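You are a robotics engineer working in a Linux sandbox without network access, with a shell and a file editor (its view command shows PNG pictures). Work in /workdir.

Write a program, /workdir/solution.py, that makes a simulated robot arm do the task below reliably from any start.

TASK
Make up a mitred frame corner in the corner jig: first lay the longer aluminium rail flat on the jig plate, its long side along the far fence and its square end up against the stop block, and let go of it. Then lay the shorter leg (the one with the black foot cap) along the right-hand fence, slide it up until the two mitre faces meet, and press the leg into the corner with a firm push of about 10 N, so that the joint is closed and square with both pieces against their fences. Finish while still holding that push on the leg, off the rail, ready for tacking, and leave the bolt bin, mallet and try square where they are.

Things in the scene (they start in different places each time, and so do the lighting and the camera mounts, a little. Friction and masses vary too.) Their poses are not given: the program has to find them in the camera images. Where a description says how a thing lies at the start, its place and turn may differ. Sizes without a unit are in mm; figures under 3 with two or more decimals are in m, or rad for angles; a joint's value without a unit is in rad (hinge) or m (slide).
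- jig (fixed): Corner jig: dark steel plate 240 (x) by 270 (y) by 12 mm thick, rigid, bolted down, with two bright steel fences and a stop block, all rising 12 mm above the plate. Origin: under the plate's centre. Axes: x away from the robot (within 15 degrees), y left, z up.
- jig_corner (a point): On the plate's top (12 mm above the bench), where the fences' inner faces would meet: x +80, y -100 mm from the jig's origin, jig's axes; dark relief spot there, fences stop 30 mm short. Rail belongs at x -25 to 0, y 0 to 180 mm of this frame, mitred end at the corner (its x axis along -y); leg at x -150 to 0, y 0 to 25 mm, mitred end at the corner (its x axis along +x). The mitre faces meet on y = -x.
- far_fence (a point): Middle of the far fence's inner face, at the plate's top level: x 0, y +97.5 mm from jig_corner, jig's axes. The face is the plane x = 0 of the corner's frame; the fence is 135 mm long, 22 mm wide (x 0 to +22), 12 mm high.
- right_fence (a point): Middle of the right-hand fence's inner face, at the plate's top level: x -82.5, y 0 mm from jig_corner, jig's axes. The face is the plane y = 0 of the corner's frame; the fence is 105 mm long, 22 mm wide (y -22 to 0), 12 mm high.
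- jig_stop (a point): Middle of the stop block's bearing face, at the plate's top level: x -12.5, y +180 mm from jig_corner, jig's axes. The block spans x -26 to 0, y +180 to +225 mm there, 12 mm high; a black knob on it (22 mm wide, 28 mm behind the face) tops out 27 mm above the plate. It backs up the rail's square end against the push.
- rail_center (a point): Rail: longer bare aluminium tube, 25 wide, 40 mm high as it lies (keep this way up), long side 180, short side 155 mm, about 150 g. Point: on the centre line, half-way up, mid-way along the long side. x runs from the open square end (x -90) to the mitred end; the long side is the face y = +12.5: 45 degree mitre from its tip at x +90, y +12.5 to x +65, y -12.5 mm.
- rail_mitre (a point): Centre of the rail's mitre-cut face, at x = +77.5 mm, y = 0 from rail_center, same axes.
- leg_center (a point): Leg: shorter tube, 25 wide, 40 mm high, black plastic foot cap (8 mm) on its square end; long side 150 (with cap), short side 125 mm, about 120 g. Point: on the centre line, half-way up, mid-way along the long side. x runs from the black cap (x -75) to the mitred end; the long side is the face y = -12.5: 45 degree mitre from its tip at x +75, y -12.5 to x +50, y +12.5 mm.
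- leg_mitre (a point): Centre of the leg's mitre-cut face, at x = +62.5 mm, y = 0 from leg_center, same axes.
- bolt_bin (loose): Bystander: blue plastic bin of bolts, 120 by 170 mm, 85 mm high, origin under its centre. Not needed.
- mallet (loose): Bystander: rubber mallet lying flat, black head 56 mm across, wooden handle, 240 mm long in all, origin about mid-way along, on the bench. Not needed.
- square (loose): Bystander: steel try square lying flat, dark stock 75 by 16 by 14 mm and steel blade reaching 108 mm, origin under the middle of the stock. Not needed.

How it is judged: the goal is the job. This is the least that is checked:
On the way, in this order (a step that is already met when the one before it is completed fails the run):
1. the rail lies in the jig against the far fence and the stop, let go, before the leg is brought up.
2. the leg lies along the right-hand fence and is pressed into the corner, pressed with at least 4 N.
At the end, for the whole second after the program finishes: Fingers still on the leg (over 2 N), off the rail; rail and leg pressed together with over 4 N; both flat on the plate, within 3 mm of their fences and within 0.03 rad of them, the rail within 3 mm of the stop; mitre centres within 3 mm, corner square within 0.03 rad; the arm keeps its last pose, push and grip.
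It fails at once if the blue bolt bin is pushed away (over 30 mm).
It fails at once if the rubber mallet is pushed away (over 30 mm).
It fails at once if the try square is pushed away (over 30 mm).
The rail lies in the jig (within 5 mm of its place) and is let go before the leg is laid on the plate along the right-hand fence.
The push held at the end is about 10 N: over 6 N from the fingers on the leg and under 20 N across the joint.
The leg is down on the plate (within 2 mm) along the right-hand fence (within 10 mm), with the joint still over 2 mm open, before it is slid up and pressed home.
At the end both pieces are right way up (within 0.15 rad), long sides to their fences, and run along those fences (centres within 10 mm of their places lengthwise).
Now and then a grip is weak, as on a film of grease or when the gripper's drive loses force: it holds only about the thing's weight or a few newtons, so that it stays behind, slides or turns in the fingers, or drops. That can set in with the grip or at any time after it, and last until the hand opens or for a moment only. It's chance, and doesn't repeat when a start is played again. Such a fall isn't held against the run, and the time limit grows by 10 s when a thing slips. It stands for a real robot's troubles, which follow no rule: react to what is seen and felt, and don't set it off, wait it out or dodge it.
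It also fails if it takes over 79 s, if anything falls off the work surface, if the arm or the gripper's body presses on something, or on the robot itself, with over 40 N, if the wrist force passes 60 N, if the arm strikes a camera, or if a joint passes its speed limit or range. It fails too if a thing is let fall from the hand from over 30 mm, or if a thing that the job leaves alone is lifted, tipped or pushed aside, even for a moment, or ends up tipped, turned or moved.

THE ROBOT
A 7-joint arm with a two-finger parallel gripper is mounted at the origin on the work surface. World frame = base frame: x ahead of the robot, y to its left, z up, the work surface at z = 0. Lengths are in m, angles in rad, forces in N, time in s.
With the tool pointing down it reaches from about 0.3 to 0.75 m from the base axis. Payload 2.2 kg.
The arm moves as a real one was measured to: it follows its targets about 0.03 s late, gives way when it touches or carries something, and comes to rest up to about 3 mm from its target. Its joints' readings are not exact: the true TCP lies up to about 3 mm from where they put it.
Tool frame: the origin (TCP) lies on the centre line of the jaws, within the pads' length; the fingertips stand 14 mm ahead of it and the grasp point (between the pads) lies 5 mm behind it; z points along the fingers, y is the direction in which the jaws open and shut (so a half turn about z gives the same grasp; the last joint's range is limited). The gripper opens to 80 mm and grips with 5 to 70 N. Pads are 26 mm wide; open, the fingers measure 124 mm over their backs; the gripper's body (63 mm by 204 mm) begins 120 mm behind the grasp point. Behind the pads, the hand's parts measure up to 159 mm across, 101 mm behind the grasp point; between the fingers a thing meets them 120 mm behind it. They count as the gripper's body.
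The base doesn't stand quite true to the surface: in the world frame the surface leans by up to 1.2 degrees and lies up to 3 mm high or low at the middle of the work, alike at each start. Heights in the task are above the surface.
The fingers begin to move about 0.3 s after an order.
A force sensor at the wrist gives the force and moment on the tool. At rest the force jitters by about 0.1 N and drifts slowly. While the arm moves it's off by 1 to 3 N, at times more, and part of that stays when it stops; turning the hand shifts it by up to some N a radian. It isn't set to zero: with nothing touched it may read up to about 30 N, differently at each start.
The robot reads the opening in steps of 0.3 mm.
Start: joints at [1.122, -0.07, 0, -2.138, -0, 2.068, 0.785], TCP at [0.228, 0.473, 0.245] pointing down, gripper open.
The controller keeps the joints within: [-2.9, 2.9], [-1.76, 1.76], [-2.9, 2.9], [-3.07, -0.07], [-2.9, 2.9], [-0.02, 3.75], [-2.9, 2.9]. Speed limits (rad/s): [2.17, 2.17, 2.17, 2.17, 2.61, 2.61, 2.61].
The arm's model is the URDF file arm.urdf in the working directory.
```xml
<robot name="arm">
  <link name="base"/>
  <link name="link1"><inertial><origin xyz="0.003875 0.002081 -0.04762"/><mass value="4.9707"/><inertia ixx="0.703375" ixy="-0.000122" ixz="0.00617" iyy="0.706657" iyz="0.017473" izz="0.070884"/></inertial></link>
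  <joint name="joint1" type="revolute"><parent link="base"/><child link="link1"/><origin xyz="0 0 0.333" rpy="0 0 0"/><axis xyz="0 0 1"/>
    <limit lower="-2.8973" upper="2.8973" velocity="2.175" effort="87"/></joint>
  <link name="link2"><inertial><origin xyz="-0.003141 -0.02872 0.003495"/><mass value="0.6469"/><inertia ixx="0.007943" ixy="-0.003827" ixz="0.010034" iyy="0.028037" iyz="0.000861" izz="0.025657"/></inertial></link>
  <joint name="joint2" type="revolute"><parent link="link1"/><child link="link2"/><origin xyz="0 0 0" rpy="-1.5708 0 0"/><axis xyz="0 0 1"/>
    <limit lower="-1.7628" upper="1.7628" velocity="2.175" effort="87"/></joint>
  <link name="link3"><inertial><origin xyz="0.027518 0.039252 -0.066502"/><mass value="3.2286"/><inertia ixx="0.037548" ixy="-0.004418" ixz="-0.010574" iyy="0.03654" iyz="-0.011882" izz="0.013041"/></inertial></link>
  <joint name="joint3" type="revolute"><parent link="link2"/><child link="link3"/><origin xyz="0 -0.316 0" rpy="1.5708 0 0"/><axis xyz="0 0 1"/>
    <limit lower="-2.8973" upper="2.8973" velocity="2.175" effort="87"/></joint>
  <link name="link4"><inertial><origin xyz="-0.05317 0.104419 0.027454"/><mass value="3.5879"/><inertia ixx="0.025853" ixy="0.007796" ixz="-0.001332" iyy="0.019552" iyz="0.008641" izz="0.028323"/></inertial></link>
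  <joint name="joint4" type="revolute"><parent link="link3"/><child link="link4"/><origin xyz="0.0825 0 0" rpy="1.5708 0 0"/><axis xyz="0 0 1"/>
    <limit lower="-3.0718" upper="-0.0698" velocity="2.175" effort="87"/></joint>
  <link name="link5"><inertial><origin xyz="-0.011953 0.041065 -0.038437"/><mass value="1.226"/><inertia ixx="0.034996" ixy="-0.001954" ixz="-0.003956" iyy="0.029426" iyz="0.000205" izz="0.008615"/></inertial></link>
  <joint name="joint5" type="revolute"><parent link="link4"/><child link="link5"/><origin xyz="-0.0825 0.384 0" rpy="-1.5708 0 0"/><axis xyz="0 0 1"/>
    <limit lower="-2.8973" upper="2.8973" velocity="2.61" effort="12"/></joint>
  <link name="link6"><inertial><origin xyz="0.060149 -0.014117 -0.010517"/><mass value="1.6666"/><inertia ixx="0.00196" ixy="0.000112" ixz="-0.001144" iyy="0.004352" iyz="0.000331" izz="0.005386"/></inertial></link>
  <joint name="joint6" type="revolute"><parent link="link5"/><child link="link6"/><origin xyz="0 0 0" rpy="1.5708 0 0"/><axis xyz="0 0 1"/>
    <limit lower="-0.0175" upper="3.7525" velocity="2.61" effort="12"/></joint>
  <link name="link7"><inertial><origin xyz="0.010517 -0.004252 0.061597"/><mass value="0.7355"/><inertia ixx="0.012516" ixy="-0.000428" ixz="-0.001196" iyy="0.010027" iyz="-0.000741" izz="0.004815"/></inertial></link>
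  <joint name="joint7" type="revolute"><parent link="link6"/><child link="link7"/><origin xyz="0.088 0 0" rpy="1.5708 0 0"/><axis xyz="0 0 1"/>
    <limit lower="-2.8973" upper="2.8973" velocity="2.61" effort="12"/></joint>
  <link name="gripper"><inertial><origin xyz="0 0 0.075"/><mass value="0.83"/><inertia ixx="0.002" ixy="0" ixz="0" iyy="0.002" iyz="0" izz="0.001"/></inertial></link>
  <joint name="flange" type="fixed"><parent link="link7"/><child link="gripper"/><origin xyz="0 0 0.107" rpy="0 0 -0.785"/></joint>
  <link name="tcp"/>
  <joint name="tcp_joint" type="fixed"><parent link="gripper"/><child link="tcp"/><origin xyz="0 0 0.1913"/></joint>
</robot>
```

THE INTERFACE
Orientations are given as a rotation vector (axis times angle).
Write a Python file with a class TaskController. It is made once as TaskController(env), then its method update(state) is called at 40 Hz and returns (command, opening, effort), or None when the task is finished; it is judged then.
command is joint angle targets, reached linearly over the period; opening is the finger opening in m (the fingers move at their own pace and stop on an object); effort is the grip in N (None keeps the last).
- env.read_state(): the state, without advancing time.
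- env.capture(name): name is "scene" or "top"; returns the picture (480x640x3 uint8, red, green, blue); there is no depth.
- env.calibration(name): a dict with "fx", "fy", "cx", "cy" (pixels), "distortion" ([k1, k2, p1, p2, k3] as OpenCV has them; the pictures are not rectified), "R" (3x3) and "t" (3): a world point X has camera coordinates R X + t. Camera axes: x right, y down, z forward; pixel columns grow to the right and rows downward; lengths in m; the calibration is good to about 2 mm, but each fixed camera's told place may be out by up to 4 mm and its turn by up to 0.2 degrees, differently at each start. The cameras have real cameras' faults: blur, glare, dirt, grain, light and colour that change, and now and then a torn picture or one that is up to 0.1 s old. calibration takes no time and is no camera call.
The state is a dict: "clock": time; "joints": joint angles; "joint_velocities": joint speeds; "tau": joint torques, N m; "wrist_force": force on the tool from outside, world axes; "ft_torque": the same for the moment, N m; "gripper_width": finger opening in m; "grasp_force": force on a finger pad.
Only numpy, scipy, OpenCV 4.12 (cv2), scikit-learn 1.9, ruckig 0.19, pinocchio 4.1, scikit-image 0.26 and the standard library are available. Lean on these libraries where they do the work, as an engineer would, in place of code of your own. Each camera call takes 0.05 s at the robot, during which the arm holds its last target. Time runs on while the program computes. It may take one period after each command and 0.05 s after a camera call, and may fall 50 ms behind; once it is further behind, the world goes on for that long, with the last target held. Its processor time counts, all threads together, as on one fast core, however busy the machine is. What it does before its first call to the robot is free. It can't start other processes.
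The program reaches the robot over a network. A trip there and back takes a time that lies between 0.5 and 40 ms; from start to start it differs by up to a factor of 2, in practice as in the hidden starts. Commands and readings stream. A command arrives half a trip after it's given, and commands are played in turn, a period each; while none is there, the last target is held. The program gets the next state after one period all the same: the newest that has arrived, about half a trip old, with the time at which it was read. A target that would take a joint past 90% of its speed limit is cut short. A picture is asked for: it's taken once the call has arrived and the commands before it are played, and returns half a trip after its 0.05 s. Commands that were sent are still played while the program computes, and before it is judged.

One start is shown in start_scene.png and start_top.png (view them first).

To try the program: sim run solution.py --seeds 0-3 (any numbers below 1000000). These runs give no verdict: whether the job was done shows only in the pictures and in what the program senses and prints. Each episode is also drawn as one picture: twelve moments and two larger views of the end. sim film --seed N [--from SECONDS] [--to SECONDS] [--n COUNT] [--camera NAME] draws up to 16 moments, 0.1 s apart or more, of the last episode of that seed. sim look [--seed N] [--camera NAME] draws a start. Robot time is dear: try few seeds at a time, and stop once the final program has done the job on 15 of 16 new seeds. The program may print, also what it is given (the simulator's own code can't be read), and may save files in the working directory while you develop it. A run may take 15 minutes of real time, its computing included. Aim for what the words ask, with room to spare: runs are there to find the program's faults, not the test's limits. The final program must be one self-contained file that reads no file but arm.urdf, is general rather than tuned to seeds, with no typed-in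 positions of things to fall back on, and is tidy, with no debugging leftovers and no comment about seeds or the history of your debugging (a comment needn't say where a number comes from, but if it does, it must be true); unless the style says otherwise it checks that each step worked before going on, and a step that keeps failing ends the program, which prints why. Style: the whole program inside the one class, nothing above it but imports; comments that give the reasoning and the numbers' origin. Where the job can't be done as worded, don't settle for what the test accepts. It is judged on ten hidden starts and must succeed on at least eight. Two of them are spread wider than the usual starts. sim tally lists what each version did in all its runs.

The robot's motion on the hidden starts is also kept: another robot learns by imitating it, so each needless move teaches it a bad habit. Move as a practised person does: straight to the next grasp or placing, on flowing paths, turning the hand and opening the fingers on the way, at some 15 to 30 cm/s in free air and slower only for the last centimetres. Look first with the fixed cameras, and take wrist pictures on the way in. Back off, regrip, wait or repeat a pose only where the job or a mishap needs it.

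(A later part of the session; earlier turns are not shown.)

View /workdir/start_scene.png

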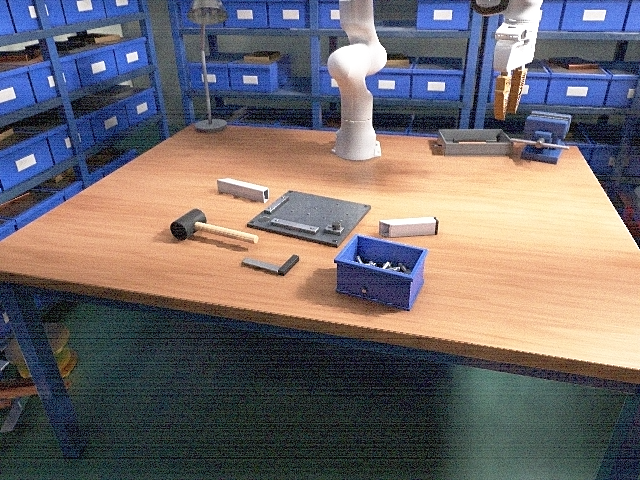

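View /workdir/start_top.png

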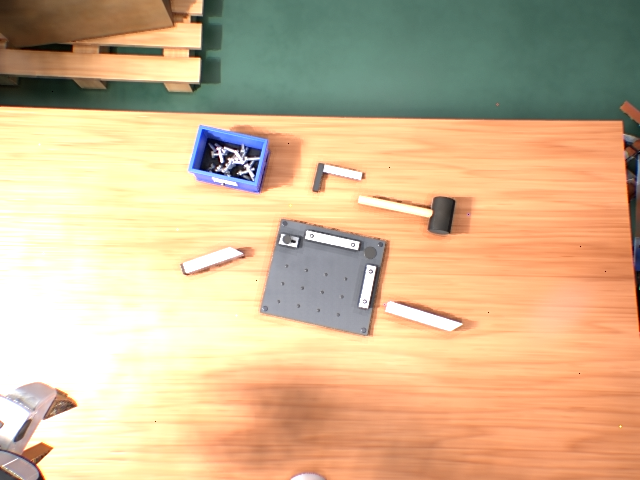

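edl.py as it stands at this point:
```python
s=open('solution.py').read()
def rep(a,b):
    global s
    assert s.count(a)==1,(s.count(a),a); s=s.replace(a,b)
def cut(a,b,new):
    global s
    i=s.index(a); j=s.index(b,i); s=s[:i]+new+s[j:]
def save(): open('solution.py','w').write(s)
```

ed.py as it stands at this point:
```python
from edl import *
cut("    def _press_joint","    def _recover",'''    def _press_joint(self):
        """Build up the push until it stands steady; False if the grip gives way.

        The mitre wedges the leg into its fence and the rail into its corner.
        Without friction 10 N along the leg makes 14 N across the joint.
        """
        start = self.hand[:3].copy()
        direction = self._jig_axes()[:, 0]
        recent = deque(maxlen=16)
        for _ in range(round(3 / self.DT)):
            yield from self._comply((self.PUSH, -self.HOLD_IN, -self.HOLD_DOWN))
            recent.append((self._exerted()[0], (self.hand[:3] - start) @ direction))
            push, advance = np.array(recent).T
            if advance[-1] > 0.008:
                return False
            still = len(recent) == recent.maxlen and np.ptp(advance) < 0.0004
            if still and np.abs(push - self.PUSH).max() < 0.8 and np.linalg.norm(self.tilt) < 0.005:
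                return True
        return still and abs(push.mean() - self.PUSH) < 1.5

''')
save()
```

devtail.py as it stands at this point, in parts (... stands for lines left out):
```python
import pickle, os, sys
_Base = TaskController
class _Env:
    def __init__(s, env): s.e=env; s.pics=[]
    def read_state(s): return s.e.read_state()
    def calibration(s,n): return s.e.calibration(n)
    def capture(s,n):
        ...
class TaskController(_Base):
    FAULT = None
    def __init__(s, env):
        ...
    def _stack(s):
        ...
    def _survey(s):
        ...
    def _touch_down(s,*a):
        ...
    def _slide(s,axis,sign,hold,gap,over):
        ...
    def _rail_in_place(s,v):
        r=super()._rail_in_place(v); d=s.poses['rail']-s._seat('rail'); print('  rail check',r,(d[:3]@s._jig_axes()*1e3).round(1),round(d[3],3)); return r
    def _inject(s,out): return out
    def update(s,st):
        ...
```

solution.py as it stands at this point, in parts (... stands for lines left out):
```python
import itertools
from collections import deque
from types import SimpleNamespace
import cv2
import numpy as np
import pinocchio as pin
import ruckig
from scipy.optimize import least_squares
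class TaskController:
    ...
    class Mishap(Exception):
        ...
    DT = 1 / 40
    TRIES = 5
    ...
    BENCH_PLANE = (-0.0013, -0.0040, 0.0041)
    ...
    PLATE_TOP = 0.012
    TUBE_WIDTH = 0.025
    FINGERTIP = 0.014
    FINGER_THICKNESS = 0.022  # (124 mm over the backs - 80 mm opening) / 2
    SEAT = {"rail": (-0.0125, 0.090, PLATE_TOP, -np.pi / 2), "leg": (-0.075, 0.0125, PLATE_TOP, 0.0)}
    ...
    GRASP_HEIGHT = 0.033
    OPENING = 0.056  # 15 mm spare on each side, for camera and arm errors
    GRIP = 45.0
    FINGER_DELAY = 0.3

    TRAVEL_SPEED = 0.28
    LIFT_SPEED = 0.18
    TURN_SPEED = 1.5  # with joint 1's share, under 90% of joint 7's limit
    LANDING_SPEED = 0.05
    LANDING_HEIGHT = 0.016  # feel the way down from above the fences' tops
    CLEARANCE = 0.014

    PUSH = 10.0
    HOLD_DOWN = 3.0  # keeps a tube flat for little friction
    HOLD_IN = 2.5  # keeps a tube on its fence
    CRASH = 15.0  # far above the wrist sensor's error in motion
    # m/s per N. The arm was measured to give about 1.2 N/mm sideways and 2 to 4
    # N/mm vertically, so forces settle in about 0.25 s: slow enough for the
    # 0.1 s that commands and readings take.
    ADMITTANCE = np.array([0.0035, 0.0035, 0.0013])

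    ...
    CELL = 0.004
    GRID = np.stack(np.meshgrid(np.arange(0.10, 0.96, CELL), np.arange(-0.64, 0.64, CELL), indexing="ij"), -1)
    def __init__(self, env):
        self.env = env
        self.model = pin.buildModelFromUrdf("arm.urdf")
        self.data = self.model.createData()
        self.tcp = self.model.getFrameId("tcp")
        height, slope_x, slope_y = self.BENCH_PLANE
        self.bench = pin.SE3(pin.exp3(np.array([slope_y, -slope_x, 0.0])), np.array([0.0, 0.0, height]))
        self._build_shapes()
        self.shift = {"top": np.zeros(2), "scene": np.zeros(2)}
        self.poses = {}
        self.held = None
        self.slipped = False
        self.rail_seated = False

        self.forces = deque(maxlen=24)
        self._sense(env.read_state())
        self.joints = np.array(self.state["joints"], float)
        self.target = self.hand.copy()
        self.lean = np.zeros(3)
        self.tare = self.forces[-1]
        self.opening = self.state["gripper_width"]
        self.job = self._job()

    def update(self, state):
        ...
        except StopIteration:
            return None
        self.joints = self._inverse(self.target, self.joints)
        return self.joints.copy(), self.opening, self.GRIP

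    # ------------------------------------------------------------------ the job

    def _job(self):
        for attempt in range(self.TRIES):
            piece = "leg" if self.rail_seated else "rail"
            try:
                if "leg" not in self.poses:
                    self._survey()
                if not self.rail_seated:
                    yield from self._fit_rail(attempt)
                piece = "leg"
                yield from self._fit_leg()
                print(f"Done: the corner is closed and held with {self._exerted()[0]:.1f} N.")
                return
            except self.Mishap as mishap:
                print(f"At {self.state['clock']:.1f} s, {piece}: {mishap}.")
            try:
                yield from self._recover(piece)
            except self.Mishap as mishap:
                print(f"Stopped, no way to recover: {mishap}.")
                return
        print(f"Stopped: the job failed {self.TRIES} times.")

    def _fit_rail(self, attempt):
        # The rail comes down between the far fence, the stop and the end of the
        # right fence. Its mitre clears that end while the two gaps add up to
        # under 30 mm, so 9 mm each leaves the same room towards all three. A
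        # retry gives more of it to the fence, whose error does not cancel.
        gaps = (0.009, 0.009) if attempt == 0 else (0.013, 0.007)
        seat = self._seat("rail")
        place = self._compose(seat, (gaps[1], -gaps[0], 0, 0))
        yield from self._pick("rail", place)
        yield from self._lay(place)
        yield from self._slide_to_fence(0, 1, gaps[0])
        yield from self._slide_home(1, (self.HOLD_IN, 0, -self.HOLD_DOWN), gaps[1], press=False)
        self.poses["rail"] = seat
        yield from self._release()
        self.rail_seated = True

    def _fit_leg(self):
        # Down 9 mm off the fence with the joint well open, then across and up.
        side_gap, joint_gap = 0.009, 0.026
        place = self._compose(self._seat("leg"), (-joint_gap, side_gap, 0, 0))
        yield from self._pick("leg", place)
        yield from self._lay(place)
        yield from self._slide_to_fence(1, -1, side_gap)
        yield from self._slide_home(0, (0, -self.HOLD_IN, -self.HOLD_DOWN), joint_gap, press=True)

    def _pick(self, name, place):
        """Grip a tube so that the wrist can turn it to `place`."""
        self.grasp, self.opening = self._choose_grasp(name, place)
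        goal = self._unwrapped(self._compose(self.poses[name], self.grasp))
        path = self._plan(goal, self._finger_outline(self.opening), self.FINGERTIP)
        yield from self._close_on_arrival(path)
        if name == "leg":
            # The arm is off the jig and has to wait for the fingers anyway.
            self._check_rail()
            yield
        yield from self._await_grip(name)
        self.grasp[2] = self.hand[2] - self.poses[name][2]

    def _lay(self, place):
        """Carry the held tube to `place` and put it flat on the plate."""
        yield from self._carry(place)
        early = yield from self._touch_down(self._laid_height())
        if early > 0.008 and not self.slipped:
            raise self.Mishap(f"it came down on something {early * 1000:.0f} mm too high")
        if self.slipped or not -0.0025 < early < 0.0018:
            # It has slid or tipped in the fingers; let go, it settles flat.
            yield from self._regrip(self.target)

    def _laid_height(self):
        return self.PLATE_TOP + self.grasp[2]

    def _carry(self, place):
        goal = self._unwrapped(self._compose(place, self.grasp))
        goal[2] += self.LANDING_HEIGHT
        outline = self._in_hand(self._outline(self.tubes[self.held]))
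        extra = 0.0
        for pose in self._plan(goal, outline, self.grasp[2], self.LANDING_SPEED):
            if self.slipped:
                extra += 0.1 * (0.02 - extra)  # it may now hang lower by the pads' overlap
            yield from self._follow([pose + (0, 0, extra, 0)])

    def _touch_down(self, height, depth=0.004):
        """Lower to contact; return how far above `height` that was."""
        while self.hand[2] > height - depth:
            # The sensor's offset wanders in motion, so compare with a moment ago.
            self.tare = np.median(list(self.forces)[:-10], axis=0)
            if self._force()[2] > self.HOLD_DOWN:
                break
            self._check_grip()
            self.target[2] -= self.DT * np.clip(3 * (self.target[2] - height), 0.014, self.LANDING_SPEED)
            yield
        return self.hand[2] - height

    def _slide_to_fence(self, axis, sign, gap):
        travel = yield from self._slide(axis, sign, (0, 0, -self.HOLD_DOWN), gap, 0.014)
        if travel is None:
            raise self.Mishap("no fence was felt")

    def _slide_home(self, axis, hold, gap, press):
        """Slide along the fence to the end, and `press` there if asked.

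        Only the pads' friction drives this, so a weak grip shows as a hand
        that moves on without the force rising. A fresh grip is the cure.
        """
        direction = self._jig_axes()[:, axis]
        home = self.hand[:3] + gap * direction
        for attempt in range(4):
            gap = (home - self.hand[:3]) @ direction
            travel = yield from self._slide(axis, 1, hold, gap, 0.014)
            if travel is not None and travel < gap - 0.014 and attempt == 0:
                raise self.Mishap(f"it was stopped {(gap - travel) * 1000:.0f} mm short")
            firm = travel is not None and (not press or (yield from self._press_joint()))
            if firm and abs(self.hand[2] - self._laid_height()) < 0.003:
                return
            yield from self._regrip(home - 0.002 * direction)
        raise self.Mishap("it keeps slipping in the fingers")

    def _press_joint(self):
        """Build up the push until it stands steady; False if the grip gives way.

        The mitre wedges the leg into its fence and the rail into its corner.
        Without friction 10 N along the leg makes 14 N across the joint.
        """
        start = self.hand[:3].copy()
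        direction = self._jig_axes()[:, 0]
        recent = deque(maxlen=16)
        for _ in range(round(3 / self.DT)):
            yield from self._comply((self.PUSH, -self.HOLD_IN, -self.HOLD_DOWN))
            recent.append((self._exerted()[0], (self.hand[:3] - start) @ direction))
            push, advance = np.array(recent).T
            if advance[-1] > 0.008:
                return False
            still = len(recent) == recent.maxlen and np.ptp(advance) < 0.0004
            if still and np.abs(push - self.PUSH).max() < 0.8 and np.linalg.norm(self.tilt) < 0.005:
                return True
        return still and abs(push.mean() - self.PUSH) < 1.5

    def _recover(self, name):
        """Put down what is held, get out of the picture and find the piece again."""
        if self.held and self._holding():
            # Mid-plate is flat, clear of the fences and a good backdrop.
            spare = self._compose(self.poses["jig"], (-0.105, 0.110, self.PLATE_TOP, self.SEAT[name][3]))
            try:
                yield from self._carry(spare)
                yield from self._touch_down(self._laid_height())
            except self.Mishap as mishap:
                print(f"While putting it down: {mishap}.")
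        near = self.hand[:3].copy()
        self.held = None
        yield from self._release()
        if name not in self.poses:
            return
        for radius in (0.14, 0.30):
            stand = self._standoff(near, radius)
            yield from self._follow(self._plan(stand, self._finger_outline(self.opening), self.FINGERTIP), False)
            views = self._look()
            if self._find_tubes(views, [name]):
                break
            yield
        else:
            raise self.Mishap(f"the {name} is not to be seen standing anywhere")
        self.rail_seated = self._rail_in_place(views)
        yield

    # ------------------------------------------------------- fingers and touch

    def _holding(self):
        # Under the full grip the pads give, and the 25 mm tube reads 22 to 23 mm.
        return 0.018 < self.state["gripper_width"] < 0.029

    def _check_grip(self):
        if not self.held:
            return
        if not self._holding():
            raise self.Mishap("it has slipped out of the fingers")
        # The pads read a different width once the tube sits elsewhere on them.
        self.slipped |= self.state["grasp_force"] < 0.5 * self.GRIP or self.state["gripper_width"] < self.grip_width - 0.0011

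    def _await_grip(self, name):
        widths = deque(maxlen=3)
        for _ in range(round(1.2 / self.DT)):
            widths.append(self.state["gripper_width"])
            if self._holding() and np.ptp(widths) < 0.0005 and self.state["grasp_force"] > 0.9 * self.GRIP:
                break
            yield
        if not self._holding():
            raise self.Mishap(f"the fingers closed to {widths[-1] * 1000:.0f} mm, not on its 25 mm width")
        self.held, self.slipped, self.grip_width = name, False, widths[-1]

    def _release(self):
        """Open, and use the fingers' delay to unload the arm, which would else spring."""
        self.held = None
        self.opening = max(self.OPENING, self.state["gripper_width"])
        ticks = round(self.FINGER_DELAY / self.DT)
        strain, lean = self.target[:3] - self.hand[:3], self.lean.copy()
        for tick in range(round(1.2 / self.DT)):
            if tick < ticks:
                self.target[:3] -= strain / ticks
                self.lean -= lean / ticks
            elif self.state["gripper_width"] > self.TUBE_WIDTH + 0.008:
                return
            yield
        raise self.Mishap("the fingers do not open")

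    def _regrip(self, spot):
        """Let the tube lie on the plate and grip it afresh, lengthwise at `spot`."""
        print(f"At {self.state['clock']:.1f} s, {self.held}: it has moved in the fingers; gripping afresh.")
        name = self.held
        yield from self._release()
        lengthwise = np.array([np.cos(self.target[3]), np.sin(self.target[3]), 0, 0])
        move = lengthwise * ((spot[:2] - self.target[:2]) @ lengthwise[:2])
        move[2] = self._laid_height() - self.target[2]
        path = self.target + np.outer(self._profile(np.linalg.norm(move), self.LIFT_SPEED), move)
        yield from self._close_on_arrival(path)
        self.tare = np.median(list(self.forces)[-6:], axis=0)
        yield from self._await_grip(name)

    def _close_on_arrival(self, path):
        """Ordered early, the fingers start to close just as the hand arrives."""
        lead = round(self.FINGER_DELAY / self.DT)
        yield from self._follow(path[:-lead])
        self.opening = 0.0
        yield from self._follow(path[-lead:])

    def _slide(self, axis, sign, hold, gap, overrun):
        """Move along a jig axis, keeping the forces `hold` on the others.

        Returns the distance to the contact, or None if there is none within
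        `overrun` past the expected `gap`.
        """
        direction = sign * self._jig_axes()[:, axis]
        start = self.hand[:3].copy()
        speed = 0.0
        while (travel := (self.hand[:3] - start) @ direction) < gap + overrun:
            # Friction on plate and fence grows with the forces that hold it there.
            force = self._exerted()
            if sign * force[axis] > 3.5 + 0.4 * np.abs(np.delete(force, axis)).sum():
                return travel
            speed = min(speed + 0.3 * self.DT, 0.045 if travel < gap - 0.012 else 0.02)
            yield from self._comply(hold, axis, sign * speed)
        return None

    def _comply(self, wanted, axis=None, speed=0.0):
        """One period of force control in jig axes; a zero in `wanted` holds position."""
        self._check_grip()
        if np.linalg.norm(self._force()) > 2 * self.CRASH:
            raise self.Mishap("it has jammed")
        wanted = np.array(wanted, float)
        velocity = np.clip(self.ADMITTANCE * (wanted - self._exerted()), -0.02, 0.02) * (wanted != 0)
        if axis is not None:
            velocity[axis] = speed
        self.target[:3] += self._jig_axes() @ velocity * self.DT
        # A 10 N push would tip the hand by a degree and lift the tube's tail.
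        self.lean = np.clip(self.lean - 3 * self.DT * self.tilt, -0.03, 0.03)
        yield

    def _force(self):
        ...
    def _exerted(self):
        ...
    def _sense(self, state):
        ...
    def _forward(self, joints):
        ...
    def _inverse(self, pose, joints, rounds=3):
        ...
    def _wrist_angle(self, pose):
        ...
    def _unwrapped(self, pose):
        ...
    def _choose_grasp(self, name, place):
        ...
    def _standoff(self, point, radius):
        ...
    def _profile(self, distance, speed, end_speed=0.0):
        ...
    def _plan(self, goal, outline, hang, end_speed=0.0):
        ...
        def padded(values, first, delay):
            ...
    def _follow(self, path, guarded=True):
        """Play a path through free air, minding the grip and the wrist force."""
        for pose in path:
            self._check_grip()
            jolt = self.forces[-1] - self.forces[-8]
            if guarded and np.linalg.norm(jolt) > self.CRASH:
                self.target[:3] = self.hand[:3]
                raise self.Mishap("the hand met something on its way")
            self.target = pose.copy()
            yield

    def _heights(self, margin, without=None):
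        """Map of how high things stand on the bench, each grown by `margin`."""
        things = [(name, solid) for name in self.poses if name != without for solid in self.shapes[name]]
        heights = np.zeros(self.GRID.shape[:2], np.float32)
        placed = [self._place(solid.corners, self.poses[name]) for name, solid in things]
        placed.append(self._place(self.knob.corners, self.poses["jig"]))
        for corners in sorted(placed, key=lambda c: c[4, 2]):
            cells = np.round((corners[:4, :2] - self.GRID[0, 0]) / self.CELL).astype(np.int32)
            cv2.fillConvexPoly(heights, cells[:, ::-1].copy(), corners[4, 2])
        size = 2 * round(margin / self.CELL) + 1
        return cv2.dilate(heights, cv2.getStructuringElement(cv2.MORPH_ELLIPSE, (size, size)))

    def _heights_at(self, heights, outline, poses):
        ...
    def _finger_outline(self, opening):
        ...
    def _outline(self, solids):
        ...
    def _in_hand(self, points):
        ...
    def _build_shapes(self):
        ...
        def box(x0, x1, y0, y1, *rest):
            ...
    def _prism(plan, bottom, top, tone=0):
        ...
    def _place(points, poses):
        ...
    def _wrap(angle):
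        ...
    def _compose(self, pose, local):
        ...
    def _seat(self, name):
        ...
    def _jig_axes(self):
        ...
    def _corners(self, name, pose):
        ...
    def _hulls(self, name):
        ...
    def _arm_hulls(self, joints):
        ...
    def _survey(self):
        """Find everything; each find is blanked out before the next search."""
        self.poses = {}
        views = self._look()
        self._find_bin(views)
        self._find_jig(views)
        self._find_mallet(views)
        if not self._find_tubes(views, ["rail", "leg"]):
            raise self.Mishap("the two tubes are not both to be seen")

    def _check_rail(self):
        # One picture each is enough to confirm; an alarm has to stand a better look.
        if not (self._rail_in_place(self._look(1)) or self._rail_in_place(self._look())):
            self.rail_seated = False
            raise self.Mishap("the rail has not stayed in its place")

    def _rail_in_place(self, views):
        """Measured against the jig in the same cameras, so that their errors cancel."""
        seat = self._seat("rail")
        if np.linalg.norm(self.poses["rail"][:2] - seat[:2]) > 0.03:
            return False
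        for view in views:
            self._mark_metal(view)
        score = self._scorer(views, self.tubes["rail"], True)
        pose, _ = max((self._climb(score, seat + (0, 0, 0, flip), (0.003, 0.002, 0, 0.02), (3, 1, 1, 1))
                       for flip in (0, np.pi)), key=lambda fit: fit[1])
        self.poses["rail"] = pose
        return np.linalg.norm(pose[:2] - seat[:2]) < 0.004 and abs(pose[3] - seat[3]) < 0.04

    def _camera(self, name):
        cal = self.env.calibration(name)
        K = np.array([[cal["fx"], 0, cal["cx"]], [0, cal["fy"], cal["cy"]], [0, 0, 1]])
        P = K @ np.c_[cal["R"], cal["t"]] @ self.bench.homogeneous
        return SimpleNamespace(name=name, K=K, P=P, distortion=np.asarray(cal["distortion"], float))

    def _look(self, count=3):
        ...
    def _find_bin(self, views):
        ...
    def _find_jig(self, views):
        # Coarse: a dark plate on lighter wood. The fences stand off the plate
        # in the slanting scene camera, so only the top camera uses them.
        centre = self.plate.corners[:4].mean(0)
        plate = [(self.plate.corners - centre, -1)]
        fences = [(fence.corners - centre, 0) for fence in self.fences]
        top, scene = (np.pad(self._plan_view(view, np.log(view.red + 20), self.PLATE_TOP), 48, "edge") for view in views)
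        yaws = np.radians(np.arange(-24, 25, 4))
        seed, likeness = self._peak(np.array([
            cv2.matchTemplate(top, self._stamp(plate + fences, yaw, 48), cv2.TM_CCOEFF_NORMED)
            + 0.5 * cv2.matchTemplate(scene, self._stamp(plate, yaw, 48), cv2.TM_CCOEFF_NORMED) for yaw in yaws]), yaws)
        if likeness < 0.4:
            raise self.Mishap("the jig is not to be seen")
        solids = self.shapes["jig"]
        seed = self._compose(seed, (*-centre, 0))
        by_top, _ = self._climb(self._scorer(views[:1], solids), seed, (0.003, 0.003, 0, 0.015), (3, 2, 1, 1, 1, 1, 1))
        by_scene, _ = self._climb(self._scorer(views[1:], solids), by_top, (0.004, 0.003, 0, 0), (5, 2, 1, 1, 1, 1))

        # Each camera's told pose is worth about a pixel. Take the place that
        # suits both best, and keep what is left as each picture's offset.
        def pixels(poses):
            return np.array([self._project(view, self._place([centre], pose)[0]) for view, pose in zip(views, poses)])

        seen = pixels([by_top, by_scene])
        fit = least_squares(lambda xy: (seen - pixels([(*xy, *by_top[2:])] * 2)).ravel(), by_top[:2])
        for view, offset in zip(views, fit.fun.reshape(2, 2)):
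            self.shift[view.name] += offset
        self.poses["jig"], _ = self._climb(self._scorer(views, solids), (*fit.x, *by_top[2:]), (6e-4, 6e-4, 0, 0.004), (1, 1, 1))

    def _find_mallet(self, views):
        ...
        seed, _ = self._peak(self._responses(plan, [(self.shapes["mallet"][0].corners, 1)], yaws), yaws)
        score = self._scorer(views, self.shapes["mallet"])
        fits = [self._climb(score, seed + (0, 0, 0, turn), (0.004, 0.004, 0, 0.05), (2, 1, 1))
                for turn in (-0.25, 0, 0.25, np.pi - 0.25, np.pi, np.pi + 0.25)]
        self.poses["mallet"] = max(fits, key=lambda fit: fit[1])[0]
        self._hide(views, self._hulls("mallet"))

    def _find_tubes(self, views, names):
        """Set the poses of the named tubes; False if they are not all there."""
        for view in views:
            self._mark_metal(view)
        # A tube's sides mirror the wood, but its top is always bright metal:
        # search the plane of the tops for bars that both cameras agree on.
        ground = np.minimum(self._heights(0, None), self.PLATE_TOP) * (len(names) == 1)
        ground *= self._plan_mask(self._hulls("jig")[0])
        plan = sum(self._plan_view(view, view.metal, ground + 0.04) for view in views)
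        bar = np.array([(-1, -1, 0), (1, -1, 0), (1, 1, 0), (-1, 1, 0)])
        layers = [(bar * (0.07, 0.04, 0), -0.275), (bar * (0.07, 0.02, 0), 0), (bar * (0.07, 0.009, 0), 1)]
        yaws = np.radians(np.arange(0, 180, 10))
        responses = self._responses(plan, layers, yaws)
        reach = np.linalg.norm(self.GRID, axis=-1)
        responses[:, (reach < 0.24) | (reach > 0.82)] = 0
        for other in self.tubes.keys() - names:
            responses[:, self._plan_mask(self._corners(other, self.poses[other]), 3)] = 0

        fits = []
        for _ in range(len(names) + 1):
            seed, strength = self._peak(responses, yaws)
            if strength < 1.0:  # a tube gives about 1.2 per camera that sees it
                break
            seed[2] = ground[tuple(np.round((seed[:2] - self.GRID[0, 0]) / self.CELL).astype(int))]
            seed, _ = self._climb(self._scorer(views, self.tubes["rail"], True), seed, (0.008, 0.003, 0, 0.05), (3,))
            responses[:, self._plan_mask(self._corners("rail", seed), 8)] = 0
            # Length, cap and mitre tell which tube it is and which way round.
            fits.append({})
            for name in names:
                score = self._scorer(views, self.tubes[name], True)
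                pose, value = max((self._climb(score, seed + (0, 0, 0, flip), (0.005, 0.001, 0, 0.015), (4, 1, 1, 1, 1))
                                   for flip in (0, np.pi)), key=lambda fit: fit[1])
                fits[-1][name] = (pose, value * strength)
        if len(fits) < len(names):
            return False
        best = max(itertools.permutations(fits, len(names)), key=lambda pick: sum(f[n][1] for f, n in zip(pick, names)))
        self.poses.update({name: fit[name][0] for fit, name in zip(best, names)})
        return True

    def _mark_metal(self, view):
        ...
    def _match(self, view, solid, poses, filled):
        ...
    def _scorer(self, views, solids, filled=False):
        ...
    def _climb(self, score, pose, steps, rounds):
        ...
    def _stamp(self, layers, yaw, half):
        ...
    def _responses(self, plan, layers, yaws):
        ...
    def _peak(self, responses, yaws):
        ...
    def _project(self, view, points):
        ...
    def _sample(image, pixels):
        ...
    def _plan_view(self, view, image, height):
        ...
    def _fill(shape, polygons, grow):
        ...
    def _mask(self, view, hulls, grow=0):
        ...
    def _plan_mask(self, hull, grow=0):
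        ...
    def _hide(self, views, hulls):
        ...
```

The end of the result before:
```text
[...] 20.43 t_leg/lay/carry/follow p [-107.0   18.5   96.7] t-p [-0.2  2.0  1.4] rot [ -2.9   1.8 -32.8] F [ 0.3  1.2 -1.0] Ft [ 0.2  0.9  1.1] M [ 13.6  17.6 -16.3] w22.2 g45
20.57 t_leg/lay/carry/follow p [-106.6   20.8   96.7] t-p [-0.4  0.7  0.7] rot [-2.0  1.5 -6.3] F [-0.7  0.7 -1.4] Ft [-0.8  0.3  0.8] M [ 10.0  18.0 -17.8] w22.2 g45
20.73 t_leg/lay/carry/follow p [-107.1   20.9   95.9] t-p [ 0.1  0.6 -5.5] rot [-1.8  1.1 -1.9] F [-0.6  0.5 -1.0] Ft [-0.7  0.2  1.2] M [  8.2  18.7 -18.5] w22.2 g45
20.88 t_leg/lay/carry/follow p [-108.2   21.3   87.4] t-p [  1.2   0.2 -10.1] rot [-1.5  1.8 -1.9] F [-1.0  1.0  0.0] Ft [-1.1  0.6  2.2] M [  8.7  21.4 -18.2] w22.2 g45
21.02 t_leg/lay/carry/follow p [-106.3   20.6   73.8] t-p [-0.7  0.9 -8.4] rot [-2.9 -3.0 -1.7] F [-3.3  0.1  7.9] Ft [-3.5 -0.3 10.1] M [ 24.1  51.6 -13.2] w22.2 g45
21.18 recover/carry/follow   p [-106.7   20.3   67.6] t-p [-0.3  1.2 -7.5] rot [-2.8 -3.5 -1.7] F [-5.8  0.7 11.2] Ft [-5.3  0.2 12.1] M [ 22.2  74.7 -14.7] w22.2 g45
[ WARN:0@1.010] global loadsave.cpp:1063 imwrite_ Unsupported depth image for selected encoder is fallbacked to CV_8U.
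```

```bash
cd /workdir; cat > ed.py <<'E'
from edl import *
cut("    def _job(self)","    def _press_joint",'''    def _job(self):
        for _ in range(self.TRIES):
            piece = "rail"
            try:
                if "leg" not in self.poses:
                    self._survey()
                if not self.rail_seated:
                    yield from self._fit_rail()
                piece = "leg"
                yield from self._fit_leg()
                print(f"Done: the corner is closed and held with {self._exerted()[0]:.1f} N.")
                return
            except self.Mishap as mishap:
                print(f"At {self.state['clock']:.1f} s, {piece}: {mishap}.")
            try:
                yield from self._recover(piece)
            except self.Mishap as mishap:
                print(f"Stopped, no way to recover: {mishap}.")
                return
        print(f"Stopped: the job failed {self.TRIES} times.")

    def _fit_rail(self):
        # The rail comes down between the far fence, the stop and the end of the
        # right fence. Its mitre clears that end while the two gaps add up to
        # under 30 mm, so 9 mm each leaves the same room towards all three. The
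        # lengthwise error is the larger, so a high landing is likely the stop.
        to_fence, to_stop = yield from self._bring("rail", [(0.009, 0.009), (0.010, 0.017)], (1, 1))
        yield from self._slide_to_fence(0, 1, to_fence)
        yield from self._slide_home(1, (self.HOLD_IN, 0, -self.HOLD_DOWN), to_stop, press=False)
        self.poses["rail"] = self._seat("rail")
        yield from self._release()
        self.rail_seated = True

    def _fit_leg(self):
        # With a 45 degree mitre the gap to the fence comes off the joint's gap:
        # 40 mm back leaves 31 mm, and the foot still on the plate.
        to_rail, to_fence = yield from self._bring("leg", [(0.040, 0.009), (0.046, 0.017)], (1, -1))
        yield from self._slide_to_fence(1, -1, to_fence)
        yield from self._slide_home(0, (0, -self.HOLD_IN, -self.HOLD_DOWN), to_rail, press=True)

    def _bring(self, name, choices, towards):
        """Pick a tube up and lay it flat on the plate, short of its seat.

        `choices` are gaps in jig x and y, to be closed in the directions
        `towards`; the second serves if it lands on something. Returns those used.
        """
        places = [self._seat(name) - (*self._jig_axes()[:, :2] @ np.multiply(gaps, towards), 0) for gaps in choices]
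        yield from self._pick(name, places[0])
        for gaps, place in zip(choices, places):
            yield from self._carry(place, from_rest=place is places[0])
            early = yield from self._touch_down()
            if early > 0.0035 and not self.slipped:
                print(f"At {self.state['clock']:.1f} s, {name}: it touched down {early * 1000:.0f} mm too high.")
                continue
            if self.slipped or not -0.0025 < early < 0.0015:
                # It has slid or tipped in the fingers; let go, it settles flat.
                yield from self._regrip(self.target, self._laid_height())
            return gaps
        raise self.Mishap("it will not go down on the plate")

    def _pick(self, name, place):
        """Grip a tube so that the wrist can turn it to `place`."""
        self.grasp, self.opening = self._choose_grasp(name, place)
        goal = self._unwrapped(self._compose(self.poses[name], self.grasp))
        yield from self._close_on_arrival(self._plan(goal, self._finger_outline(self.opening), self.FINGERTIP))
        if name == "leg":
            # The arm is off the jig and has to wait for the fingers anyway.
            self._check_rail()
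            yield
        yield from self._await_grip(name)
        self.grasp[2] = self.hand[2] - self.poses[name][2]

    def _carry(self, place, from_rest=False):
        """Take the held tube to just above `place`."""
        goal = self._unwrapped(self._compose(place, self.grasp))
        goal[2] += self.LANDING_HEIGHT
        outline = self._in_hand(self._outline(self.tubes[self.held]))
        start = self.target.copy()
        for _ in range(3):
            extra, lifting = 0.0, from_rest
            for pose in self._plan(goal, outline, self.grasp[2], self.LANDING_SPEED):
                lifting &= self.target[2] < start[2] + 0.015
                if self.slipped and lifting:
                    break  # it has hardly left its place, so there is no need to look for it
                if self.slipped:
                    extra += 0.1 * (0.02 - extra)  # it may now hang lower by the pads' overlap
                yield from self._follow([pose + (0, 0, extra, 0)])
            else:
                return
            yield from self._regrip(start, start[2])
        raise self.Mishap("the grip keeps failing as it is lifted")

    def _laid_height(self):
        return self.PLATE_TOP + self.grasp[2]

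    def _touch_down(self):
        """Lower to contact; return how far above the expected height that was."""
        height = self._laid_height()
        while self.hand[2] > height - 0.004:
            # The sensor's offset wanders in motion, so compare with a moment ago.
            self.tare = np.median(list(self.forces)[:-10], axis=0)
            if self._force()[2] > self.HOLD_DOWN:
                break
            self._check_grip()
            self.target[2] -= self.DT * np.clip(3.5 * (self.target[2] - height), 0.014, self.LANDING_SPEED)
            yield
        return self.hand[2] - height

    def _slide_to_fence(self, axis, sign, gap):
        if (yield from self._slide(axis, sign, (0, 0, -self.HOLD_DOWN), gap)) is None:
            raise self.Mishap("no fence was felt")

    def _slide_home(self, axis, hold, gap, press):
        """Slide along the fence to the end, and `press` there if asked.

        Only the pads' friction drives this, so a weak grip shows as a hand
        that moves on without the force rising. A fresh grip is the cure.
        """
        direction = self._jig_axes()[:, axis]
        start = self.hand[:3].copy()
        for attempt in range(3):
            done = (self.hand[:3] - start) @ direction
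            travel = yield from self._slide(axis, 1, hold, gap - done)
            if attempt == 0 and travel is not None and travel < gap - self.DOUBT:
                raise self.Mishap(f"it was stopped {(gap - travel) * 1000:.0f} mm short")
            firm = travel is not None and (not press or (yield from self._press_joint()))
            if firm and abs(self.hand[2] - self._laid_height()) < 0.003:
                return
            # Without a contact the tube may have stayed anywhere along the way.
            spot = start if travel is None else start + min(done + travel, gap) * direction
            yield from self._regrip(spot, self._laid_height())
        raise self.Mishap("it keeps slipping in the fingers")

''')
cut("    def _recover","    # ------------------------------------------------------- fingers",'''    def _recover(self, name):
        """Put down what is held, get out of the picture and find the piece again."""
        if name not in self.poses:
            yield
            return
        if self.held and self._holding():
            # The near half of the plate is flat, clear of the rail and a good backdrop.
            spare = self._compose(self.poses["jig"], (-0.135, 0.110, self.PLATE_TOP, self.SEAT[name][3]))
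            try:
                yield from self._carry(spare)
                yield from self._touch_down()
            except self.Mishap as mishap:
                print(f"While putting it down: {mishap}.")
        yield from self._release()
        # Until it is seen, take it to be between the fingers, so that they rise clear.
        self.poses[name] = self._compose(self.hand, (*self._in_hand(np.zeros((1, 3)))[0], -self.grasp[3]))
        for radius, least in ((0.14, 1.0), (0.30, 0.6)):
            stand = self._standoff(self.poses[name][:3], radius)
            yield from self._follow(self._plan(stand, self._finger_outline(self.opening), self.FINGERTIP), False)
            views = self._look()
            if self._find_tubes(views, [name], least):
                break
            yield
        else:
            raise self.Mishap(f"the {name} is not to be seen standing anywhere")
        if name == "leg" and not self._rail_in_place(views):
            self.rail_seated = False
            if not self._find_tubes(views, ["rail"], 0.6):
                raise self.Mishap("the rail is not to be seen standing anywhere")
        yield

''')
cut("    def _await_grip","    def _release",'''    def _await_grip(self, name):
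        widths = deque([self.state["gripper_width"]], maxlen=4)
        for _ in range(round(1.2 / self.DT)):
            yield
            widths.append(self.state["gripper_width"])
            if self._holding() and len(widths) == widths.maxlen and np.ptp(widths) < 0.0007:
                self.held, self.slipped, self.grip_width = name, False, widths[-1]
                return
        raise self.Mishap(f"the fingers closed to {widths[-1] * 1000:.0f} mm, not on its 25 mm width")

''')
rep("def _regrip(self, spot):","def _regrip(self, spot, height):")
rep('"""Let the tube lie on the plate and grip it afresh, lengthwise at `spot`."""','"""Let the tube lie and grip it afresh, lengthwise at `spot`, with the TCP at `height`."""')
rep("it has moved in the fingers; gripping afresh.","the grip is in doubt; gripping afresh.")
rep("move[2] = self._laid_height() - self.target[2]","move[2] = height - self.target[2]")
rep("        self.tare = np.median(list(self.forces)[-6:], axis=0)\n        yield from self._await_grip(name)","        self.tare = np.median(list(self.forces)[-4:], axis=0)\n        yield from self._await_grip(name)")
rep("hold, gap, overrun):","hold, gap):")
rep('''        Returns the distance to the contact, or None if there is none within
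        `overrun` past the expected `gap`.''','''        Returns the distance to the contact, or None if there is none even well
        past the expected `gap`.''')
rep("< gap + overrun:","< gap + self.DOUBT:")
rep("0.045 if travel < gap - 0.012 else 0.02)","0.06 if travel < gap - 0.016 else 0.022)")
rep("    CLEARANCE = 0.014\n","""    CLEARANCE = 0.014
    # How far from its expected place a contact may come: camera and arm errors
    # reach about 10 mm, and count twice when a tube is turned end for end.
    DOUBT = 0.020
""")
cut("        for pose in path:\n            self._check_grip()","    def _heights(self",'''        for pose in path:
            if self.held and not self._holding():
                yield from self._brake()
            self._check_grip()
            if guarded and np.linalg.norm(self.forces[-1] - self.forces[-8]) > self.CRASH:
                self.target[:3] = self.hand[:3]
                raise self.Mishap("the hand met something on its way")
            self.stride, self.target = pose - self.target, pose.copy()
            yield

    def _brake(self):
        """Come to rest without a jerk, and without sinking onto what has fallen."""
        for share in np.linspace(0.9, 0.1, 9):
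            self.target += share * np.maximum(self.stride, (-np.inf, -np.inf, 0, -np.inf))
            yield

''')
rep("        self.lean = np.zeros(3)\n","        self.stride = np.zeros(4)\n        self.lean = np.zeros(3)\n")
rep('''        self.shift = {"top": np.zeros(2), "scene": np.zeros(2)}
        self.poses = {}
        self.held = None
''','''        self.poses = {}
        self.shift = {}
        self.held = None
        self.grasp = None
        self.grip_width = None
''')
rep('''        self.poses = {}
        views = self._look()''','''        self.poses = {}
        self.shift = {"top": np.zeros(2), "scene": np.zeros(2)}
        views = self._look()''')
rep("self.shift[view.name] += offset","self.shift[view.name] = offset")
rep('["rail", "leg"]):','["rail", "leg"], 0.6):')
rep("            self.rail_seated = False\n            raise self.Mishap(\"the rail has not","            raise self.Mishap(\"the rail has not")
cut("        seat = self._seat(\"rail\")\n        if np.linalg.norm(self.poses","    def _camera",'''        seat = self._seat("rail")
        for view in views:
            self._mark_metal(view)
        score = self._scorer(views, self.tubes["rail"], True)
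        (pose, right_way), (_, wrong_way) = (self._climb(score, seat + (0, 0, 0, flip), (0.003, 0.002, 0, 0.02), (3, 1, 1, 1))
                                             for flip in (0, np.pi))
        off_fence, off_stop, _ = np.abs((pose - seat)[:3] @ self._jig_axes())
        return right_way > max(0.97 * wrong_way, 0) and off_fence < 0.0035 and off_stop < 0.005 and abs(pose[3] - seat[3]) < 0.04

''')
rep('''    def _find_tubes(self, views, names):
        """Set the poses of the named tubes; False if they are not all there."""''','''    def _find_tubes(self, views, names, least):
        """Set the poses of the named tubes; False if they are not all there.

        A tube's strength is about 1.2 per camera that sees it clearly;
        candidates under `least` are ignored.
        """''')
rep("            if strength < 1.0:  # a tube gives about 1.2 per camera that sees it\n","            if strength < least:\n")
rep('''        ground = np.minimum(self._heights(0, None), self.PLATE_TOP) * (len(names) == 1)
        ground *= self._plan_mask(self._hulls("jig")[0])
''','''        ground = self.PLATE_TOP * self._plan_mask(self._hulls("jig")[0])
''')
save()
s=open('devtail.py').read()
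s=s.replace("gap,over)","gap)").replace("d=s.poses['rail']-s._seat('rail');","d=s._climb(s._scorer(v,s.tubes['rail'],True),s._seat('rail'),(.003,.002,0,.02),(3,1,1,1))[0]-s._seat('rail');")
s=s.replace("    def _inject","""    def _find_tubes(s,v,n,l):
        r=super()._find_tubes(v,n,l)
        if len(n)==1: print('  refind',n,r,s.poses[n[0]].round(3))
        return r
    def _inject""")
open('devtail.py','w').write(s)
E
python3 ed.py; python3 tv.py > v2.txt; cut -c1-120 v2.txt | head -50; cat > jolt.py <<'E'
import pickle,glob,numpy as np
for f in sorted(glob.glob('data/r*.pkl')):
    L=pickle.load(open(f,'rb'))['log']; F=np.array([l['wrist_force'] for l in L])
    J=[(np.linalg.norm(F[i]-F[i-7]),L[i]['clock']) for i in range(8,len(L)) if L[i]['tag'].endswith('follow')]
    print(f,np.round(max(J),1))
E
python3 jolt.py
```

```text
g00 t 0.72 [1.4 1.3 1.6 2.7 2.3 0.6] [ 0.451 -0.386  0.     1.454] [0.522 0.317 0.    0.064] [ 0.724 -0.384  0.     1.45
g01 t 0.75 [1.6 0.9 1.5 2.6 2.5 0.9] [ 0.482 -0.447  0.     0.583] [ 0.344  0.334  0.    -0.076] [ 0.72  -0.369  0.     
g02 t 0.77 [1.5 1.  1.6 2.1 2.  0.6] [ 0.399 -0.308  0.     2.338] [0.368 0.356 0.    5.153] [ 0.7   -0.357  0.     1.17
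g03 t 0.70 [1.4 1.1 1.6 2.5 2.2 0.4] [ 0.55  -0.264  0.     1.933] [0.523 0.324 0.    6.002] [ 0.785 -0.365  0.     1.57
g04 t 0.79 [1.6 1.1 1.7 2.2 2.1 0.7] [0.483 0.201 0.    5.659] [ 0.415 -0.376  0.     4.823] [ 0.772 -0.33   0.     1.73
g05 t 0.74 [1.3 1.2 1.5 2.7 2.2 0.7] [ 0.539 -0.219  0.     0.398] [0.426 0.426 0.    0.137] [ 0.728 -0.396  0.     1.30
g06 t 0.67 [1.4 1.2 1.7 2.5 2.1 0.7] [0.474 0.321 0.    2.284] [ 0.438 -0.259  0.     5.806] [ 0.752 -0.312  0.     1.62
g07 t 0.56 [1.4 1.  1.5 2.5 2.4 0.7] [ 0.376 -0.255  0.     4.4  ] [0.4   0.445 0.    0.052] [ 0.725 -0.312  0.     1.24
g08 t 0.55 [1.4 1.  1.6 2.5 2.4 0.7] [0.417 0.282 0.    3.654] [ 0.404 -0.341  0.     1.105] [ 0.75  -0.372  0.     1.62
g09 t 0.55 [1.4 1.  1.5 2.5 1.4 0.6] [0.489 0.421 0.    4.842] [ 0.459 -0.264  0.     3.344] [ 0.724 -0.405  0.     0.99
g10 t 0.63 [1.4 0.8 1.8 2.6 2.4 0.7] [ 0.544 -0.233  0.     4.184] [0.375 0.379 0.    3.504] [ 0.762 -0.353  0.     1.71
g11 t 0.59 [1.3 1.  1.6 2.1 1.6 0.7] [0.43  0.308 0.    3.253] [ 0.605 -0.342  0.     4.14 ] [ 0.708 -0.395  0.     1.37
g12 t 0.55 [1.5 1.2 1.6 2.5 2.3 0.7] [ 0.407 -0.206  0.     1.026] [0.494 0.298 0.    4.667] [ 0.705 -0.417  0.     0.99
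g13 t 0.51 [1.4 1.  1.8 2.1 2.  0.6] [ 0.443 -0.291  0.     5.379] [0.373 0.289 0.    4.926] [ 0.724 -0.351  0.     1.42
g14 t 0.58 [1.5 1.1 1.7 2.8 2.1 0.9] [0.582 0.396 0.    3.184] [ 0.532 -0.225  0.     5.13 ] [ 0.841 -0.251  0.     1.46
g15 t 0.60 [1.4 1.2 1.8 2.2 2.2 0.7] [0.418 0.279 0.    4.088] [ 0.435 -0.307  0.     6.031] [ 0.766 -0.399  0.     1.40
g16 t 0.71 [1.5 0.7 1.6 2.4 1.9 0.8] [0.494 0.426 0.    5.85 ] [ 0.526 -0.441  0.     3.346] [ 0.738 -0.372  0.     1.17
g17 t 0.61 [1.3 1.2 1.7 2.5 2.1 0.6] [ 0.479 -0.265  0.     2.33 ] [0.514 0.332 0.    3.392] [ 0.756 -0.387  0.     1.30
g18 t 0.55 [1.4 1.  1.6 2.4 1.9 0.7] [0.411 0.444 0.    0.725] [ 0.496 -0.41   0.     0.855] [ 0.673 -0.356  0.     1.04
g19 t 0.56 [1.4 1.1 1.7 2.2 2.1 0.8] [0.365 0.266 0.    2.015] [ 0.465 -0.259  0.     6.02 ] [ 0.7   -0.387  0.     0.96
g20 t 0.55 [1.5 1.1 1.6 2.4 2.3 0.7] [0.437 0.248 0.    1.108] [ 0.536 -0.285  0.     1.622] [ 0.762 -0.419  0.     1.67
g21 t 0.57 [1.2 1.3 1.7 2.4 2.2 0.6] [ 0.542  0.363  0.    -0.076] [ 0.49  -0.391  0.     4.25 ] [ 0.707 -0.356  0.     
g22 t 0.53 [1.6 1.1 1.5 2.4 2.1 0.6] [0.446 0.27  0.    1.469] [ 0.333 -0.4    0.     5.966] [ 0.723 -0.393  0.     1.25
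g23 t 0.57 [1.4 0.9 1.6 2.4 2.2 0.4] [ 0.598 -0.291  0.     2.124] [0.488 0.287 0.    3.937] [ 0.773 -0.338  0.     1.45
g24 t 0.52 [1.3 1.  1.6 2.2 2.1 0.4] [ 0.519 -0.343  0.     1.979] [0.402 0.28  0.    4.325] [ 0.758 -0.35   0.     1.37
g25 t 0.75 [1.5 1.3 1.7 2.2 2.1 0.6] [ 0.487 -0.299  0.     2.046] [0.434 0.202 0.    2.873] [ 0.752 -0.348  0.     1.44
g26 t 0.74 [1.3 1.1 1.4 2.5 1.7 0.8] [ 0.539 -0.364  0.     3.416] [0.505 0.299 0.    0.027] [ 0.774 -0.322  0.     1.62
g27 t 0.72 [1.6 1.2 1.6 2.7 2.2 0.6] [0.477 0.232 0.    0.359] [ 0.421 -0.441  0.     3.201] [ 0.748 -0.363  0.     1.33
g28 t 0.56 [1.4 0.9 1.6 2.5 2.1 0.7] [ 0.565 -0.202  0.     4.329] [0.515 0.405 0.    2.293] [ 0.716 -0.346  0.     1.57
g29 t 0.52 [1.3 1.2 1.7 2.3 2.1 0.6] [ 0.406 -0.326  0.     1.343] [0.511 0.22  0.    0.908] [ 0.776 -0.389  0.     1.83
g30 t 0.53 [1.5 1.1 1.7 2.8 2.1 0.7] [0.491 0.314 0.    0.024] [ 0.57  -0.344  0.     2.471] [ 0.778 -0.383  0.     1.37
g31 t 0.51 [1.4 1.2 1.6 2.4 2.3 0.6] [ 0.563 -0.377  0.     3.085] [0.532 0.324 0.    1.095] [ 0.723 -0.4    0.     1.52
g32 t 0.58 [1.4 1.  1.8 2.6 2.6 0.6] [0.454 0.384 0.    3.645] [ 0.605 -0.288  0.     0.389] [ 0.737 -0.427  0.     1.25
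g33 t 0.55 [1.4 1.1 1.7 2.2 2.1 0.6] [ 0.524 -0.256  0.     5.032] [0.526 0.41  0.    1.325] [ 0.739 -0.352  0.     1.55
g34 t 0.50 [1.3 1.3 1.6 2.5 1.8 0.5] [0.509 0.321 0.    0.906] [ 0.471 -0.358  0.     5.68 ] [ 0.742 -0.387  0.     1.17
g35 t 0.54 [1.4 1.3 1.7 2.5 2.2 0.6] [0.482 0.22  0.    1.773] [ 0.464 -0.397  0.     0.638] [ 0.73  -0.362  0.     1.53
g36 t 0.50 [1.5 1.3 1.6 2.3 1.9 0.5] [ 0.516 -0.371  0.     2.955] [0.525 0.336 0.    3.4  ] [ 0.781 -0.392  0.     1.59
g37 t 0.81 [1.4 1.1 1.6 2.2 2.1 0.6] [ 0.441 -0.284  0.     5.354] [0.513 0.221 0.    2.115] [ 0.796 -0.34   0.     1.90
g38 t 0.75 [1.4 1.1 1.6 2.2 2.1 0.5] [0.462 0.213 0.    4.909] [ 0.48  -0.362  0.     5.901] [ 0.695 -0.361  0.     1.15
g39 t 0.75 [1.5 1.1 1.6 2.5 2.2 0.3] [0.504 0.317 0.    4.341] [ 0.527 -0.421  0.     1.539] [ 0.792 -0.379  0.     1.68
data/r000.pkl [5.8 6.7]
data/r001.pkl [ 5.1 11.9]
data/r002.pkl [6.2 7.3]
data/r128699.pkl [12.9 21.6]
data/r23465.pkl [5.8 2.5]
data/r50548.pkl [6.1 1.5]
data/r54933.pkl [5.4 8.4]
data/r55032.pkl [5.4 5.8]
data/r7667.pkl [ 5.3 13.7]
data/r7780.pkl [6.2 5.2]
data/r9356.pkl [5.8 2. ]
```

```bash
cd /workdir; sed -i 's/CRASH = 15.0  # far above the wrist sensor.s error in motion/CRASH = 12.0  # twice the largest jump that the wrist sensor showed in free air/; s/> 2 \* self.CRASH:/> 3 * self.PUSH:/' solution.py
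cat > fault.py <<'E'

_Dev=TaskController
class TaskController(_Dev):
    def _survey(s):
        super()._survey()
        if F[0]=='flip': s.poses['rail'][3]+=np.pi
        if F[0]=='bias': s.poses['rail']=s._compose(s.poses['rail'],(F[1],0,0,0))
    def _inject(s,out):
        q,op,ef=out; tag=s._stack(); t=s.state['clock']
        if F[0]=='drop':
            if s.fault is None and s.held==F[1] and 'carry' in tag and np.linalg.norm((s.hand-s._seat(F[1]))[:2])<F[2]: s.fault=t; print('  INJECT',t)
            if s.fault and t<s.fault+.3: op=.028
        if F[0]=='slack':
            if s.fault is None and s.held==F[1] and F[2] in tag: s.fault=t; print('  INJECT',t)
            if s.fault and s.fault>0:
                if op>.03: s.fault=-1
                else: op=F[3]; ef=5
        return q,op,ef
E
cat > fr.sh <<'E'
#!/bin/bash
# usage: fr.sh seed "fault tuple"
f=devf_$1.py; { cat solution.py devtail.py; echo "F=$2"; cat fault.py; } > $f
sim run $f --seeds $1 | grep -v "printed\|^1 run" | sed "1s/^/== $2 /"; rm $f
E
chmod +x fr.sh
./fr.sh 13 "('drop','rail',.2)"; ./fr.sh 14 "('drop','leg',.06)"; ./fr.sh 15 "('slack','leg','press_joint',.0248)"; ./fr.sh 16 "('bias',.016)"
```

```text
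== ('drop','rail',.2) seed 13: ran (32.24 s, 0.82 s of it while the program computed)
  peaks (forces smoothed over 0.04 s; joint_speed as a share of its limit): {'wrist_N': 13.86, 'joint_speed': 0.46}
    {'jig': [0.684, -0.004, 0.0, -0.121], 'rail': [0.443, -0.291, 0.0, 5.379], 'leg': [0.373, 0.289, 0.0, 4.926]}
      INJECT 6.8333
    At 7.8 s, rail: it has slipped out of the fingers.
      refind ['rail'] True [0.684 0.053 0.012 4.631]
    At 13.2 s, rail: the hand met something on its way.
      refind ['rail'] True [0.691 0.068 0.012 4.511]
    At 18.0 s, rail: the hand met something on its way.
      refind ['rail'] True [0.685 0.07  0.012 1.26 ]
    At 22.9 s, rail: the hand met something on its way.
      refind ['rail'] True [0.691 0.066 0.012 4.514]
    At 27.7 s, rail: the hand met something on its way.
      refind ['rail'] True [0.691 0.066 0.012 4.512]
    Stopped: the job failed 5 times.
    saved 480912
seed 13 drawn, picture: /workdir/pics/film_55_13.png
== ('drop','leg',.06) seed 14: ran (21.43 s, 0.61 s of it while the program computed)
  peaks (forces smoothed over 0.04 s; joint_speed as a share of its limit): {'wrist_N': 13.34, 'joint_speed': 0.7}
    {'jig': [0.568, -0.022, 0.0, 0.181], 'rail': [0.581, 0.396, 0.0, 3.186], 'leg': [0.532, -0.225, 0.0, 5.128]}
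      7.3 down early 3.6
    At 7.3 s, rail: the grip is in doubt; gripping afresh.
      9.3 slide 0 1 err -0.4
      9.7 slide 1 1 err -4.8
      rail check True [-0.   0.4  0. ] 0.0
      INJECT 14.55
      15.3 down early 20.2
    At 15.3 s, leg: the grip is in doubt; gripping afresh.
      18.0 slide 1 -1 err 2.3
      19.3 slide 0 1 err 0.6
    Done: the corner is closed and held with 9.7 N.
    saved 505294
seed 14 drawn, picture: /workdir/pics/film_56_14.png
== ('slack','leg','press_joint',.0248) seed 15: ran (21.92 s, 0.47 s of it while the program computed)
  peaks (forces smoothed over 0.04 s; joint_speed as a share of its limit): {'wrist_N': 12.5, 'joint_speed': 0.77}
    {'jig': [0.543, -0.147, 0.0, -0.228], 'rail': [0.418, 0.279, 0.0, 4.09], 'leg': [0.435, -0.307, 0.0, 6.037]}
      6.7 down early -0.2
      7.3 slide 0 1 err -0.6
      8.1 slide 1 1 err 0.4
      rail check True [-0.7  0.4  0. ] 0.004
      14.6 down early -0.3
      15.4 slide 1 -1 err 3.2
      16.7 slide 0 1 err -0.6
      INJECT 16.6917
    At 17.6 s, leg: the grip is in doubt; gripping afresh.
      19.3 slide 0 1 err -0.0
    Done: the corner is closed and held with 9.9 N.
    saved 525195
seed 15 drawn, picture: /workdir/pics/film_57_15.png
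== ('bias',.016) seed 16: ran (22.93 s, 0.67 s of it while the program computed)
  peaks (forces smoothed over 0.04 s; joint_speed as a share of its limit): {'wrist_N': 11.78, 'joint_speed': 0.71}
    {'jig': [0.524, -0.001, 0.0, -0.078], 'rail': [0.481, -0.267, 0.0, 2.327], 'leg': [0.514, 0.332, 0.0, 3.391]}
      8.3 down early 9.9
    At 8.3 s, rail: it touched down 10 mm too high.
      10.3 down early -0.2
      11.1 slide 0 1 err 0.9
      11.4 slide 1 1 err -15.4
      rail check True [0.  1.1 0. ] -0.003
      18.9 down early -0.3
      19.6 slide 1 -1 err -0.3
      20.9 slide 0 1 err 0.5
    Done: the corner is closed and held with 9.7 N.
    saved 547547
seed 16 drawn, picture: /workdir/pics/film_58_16.png
```

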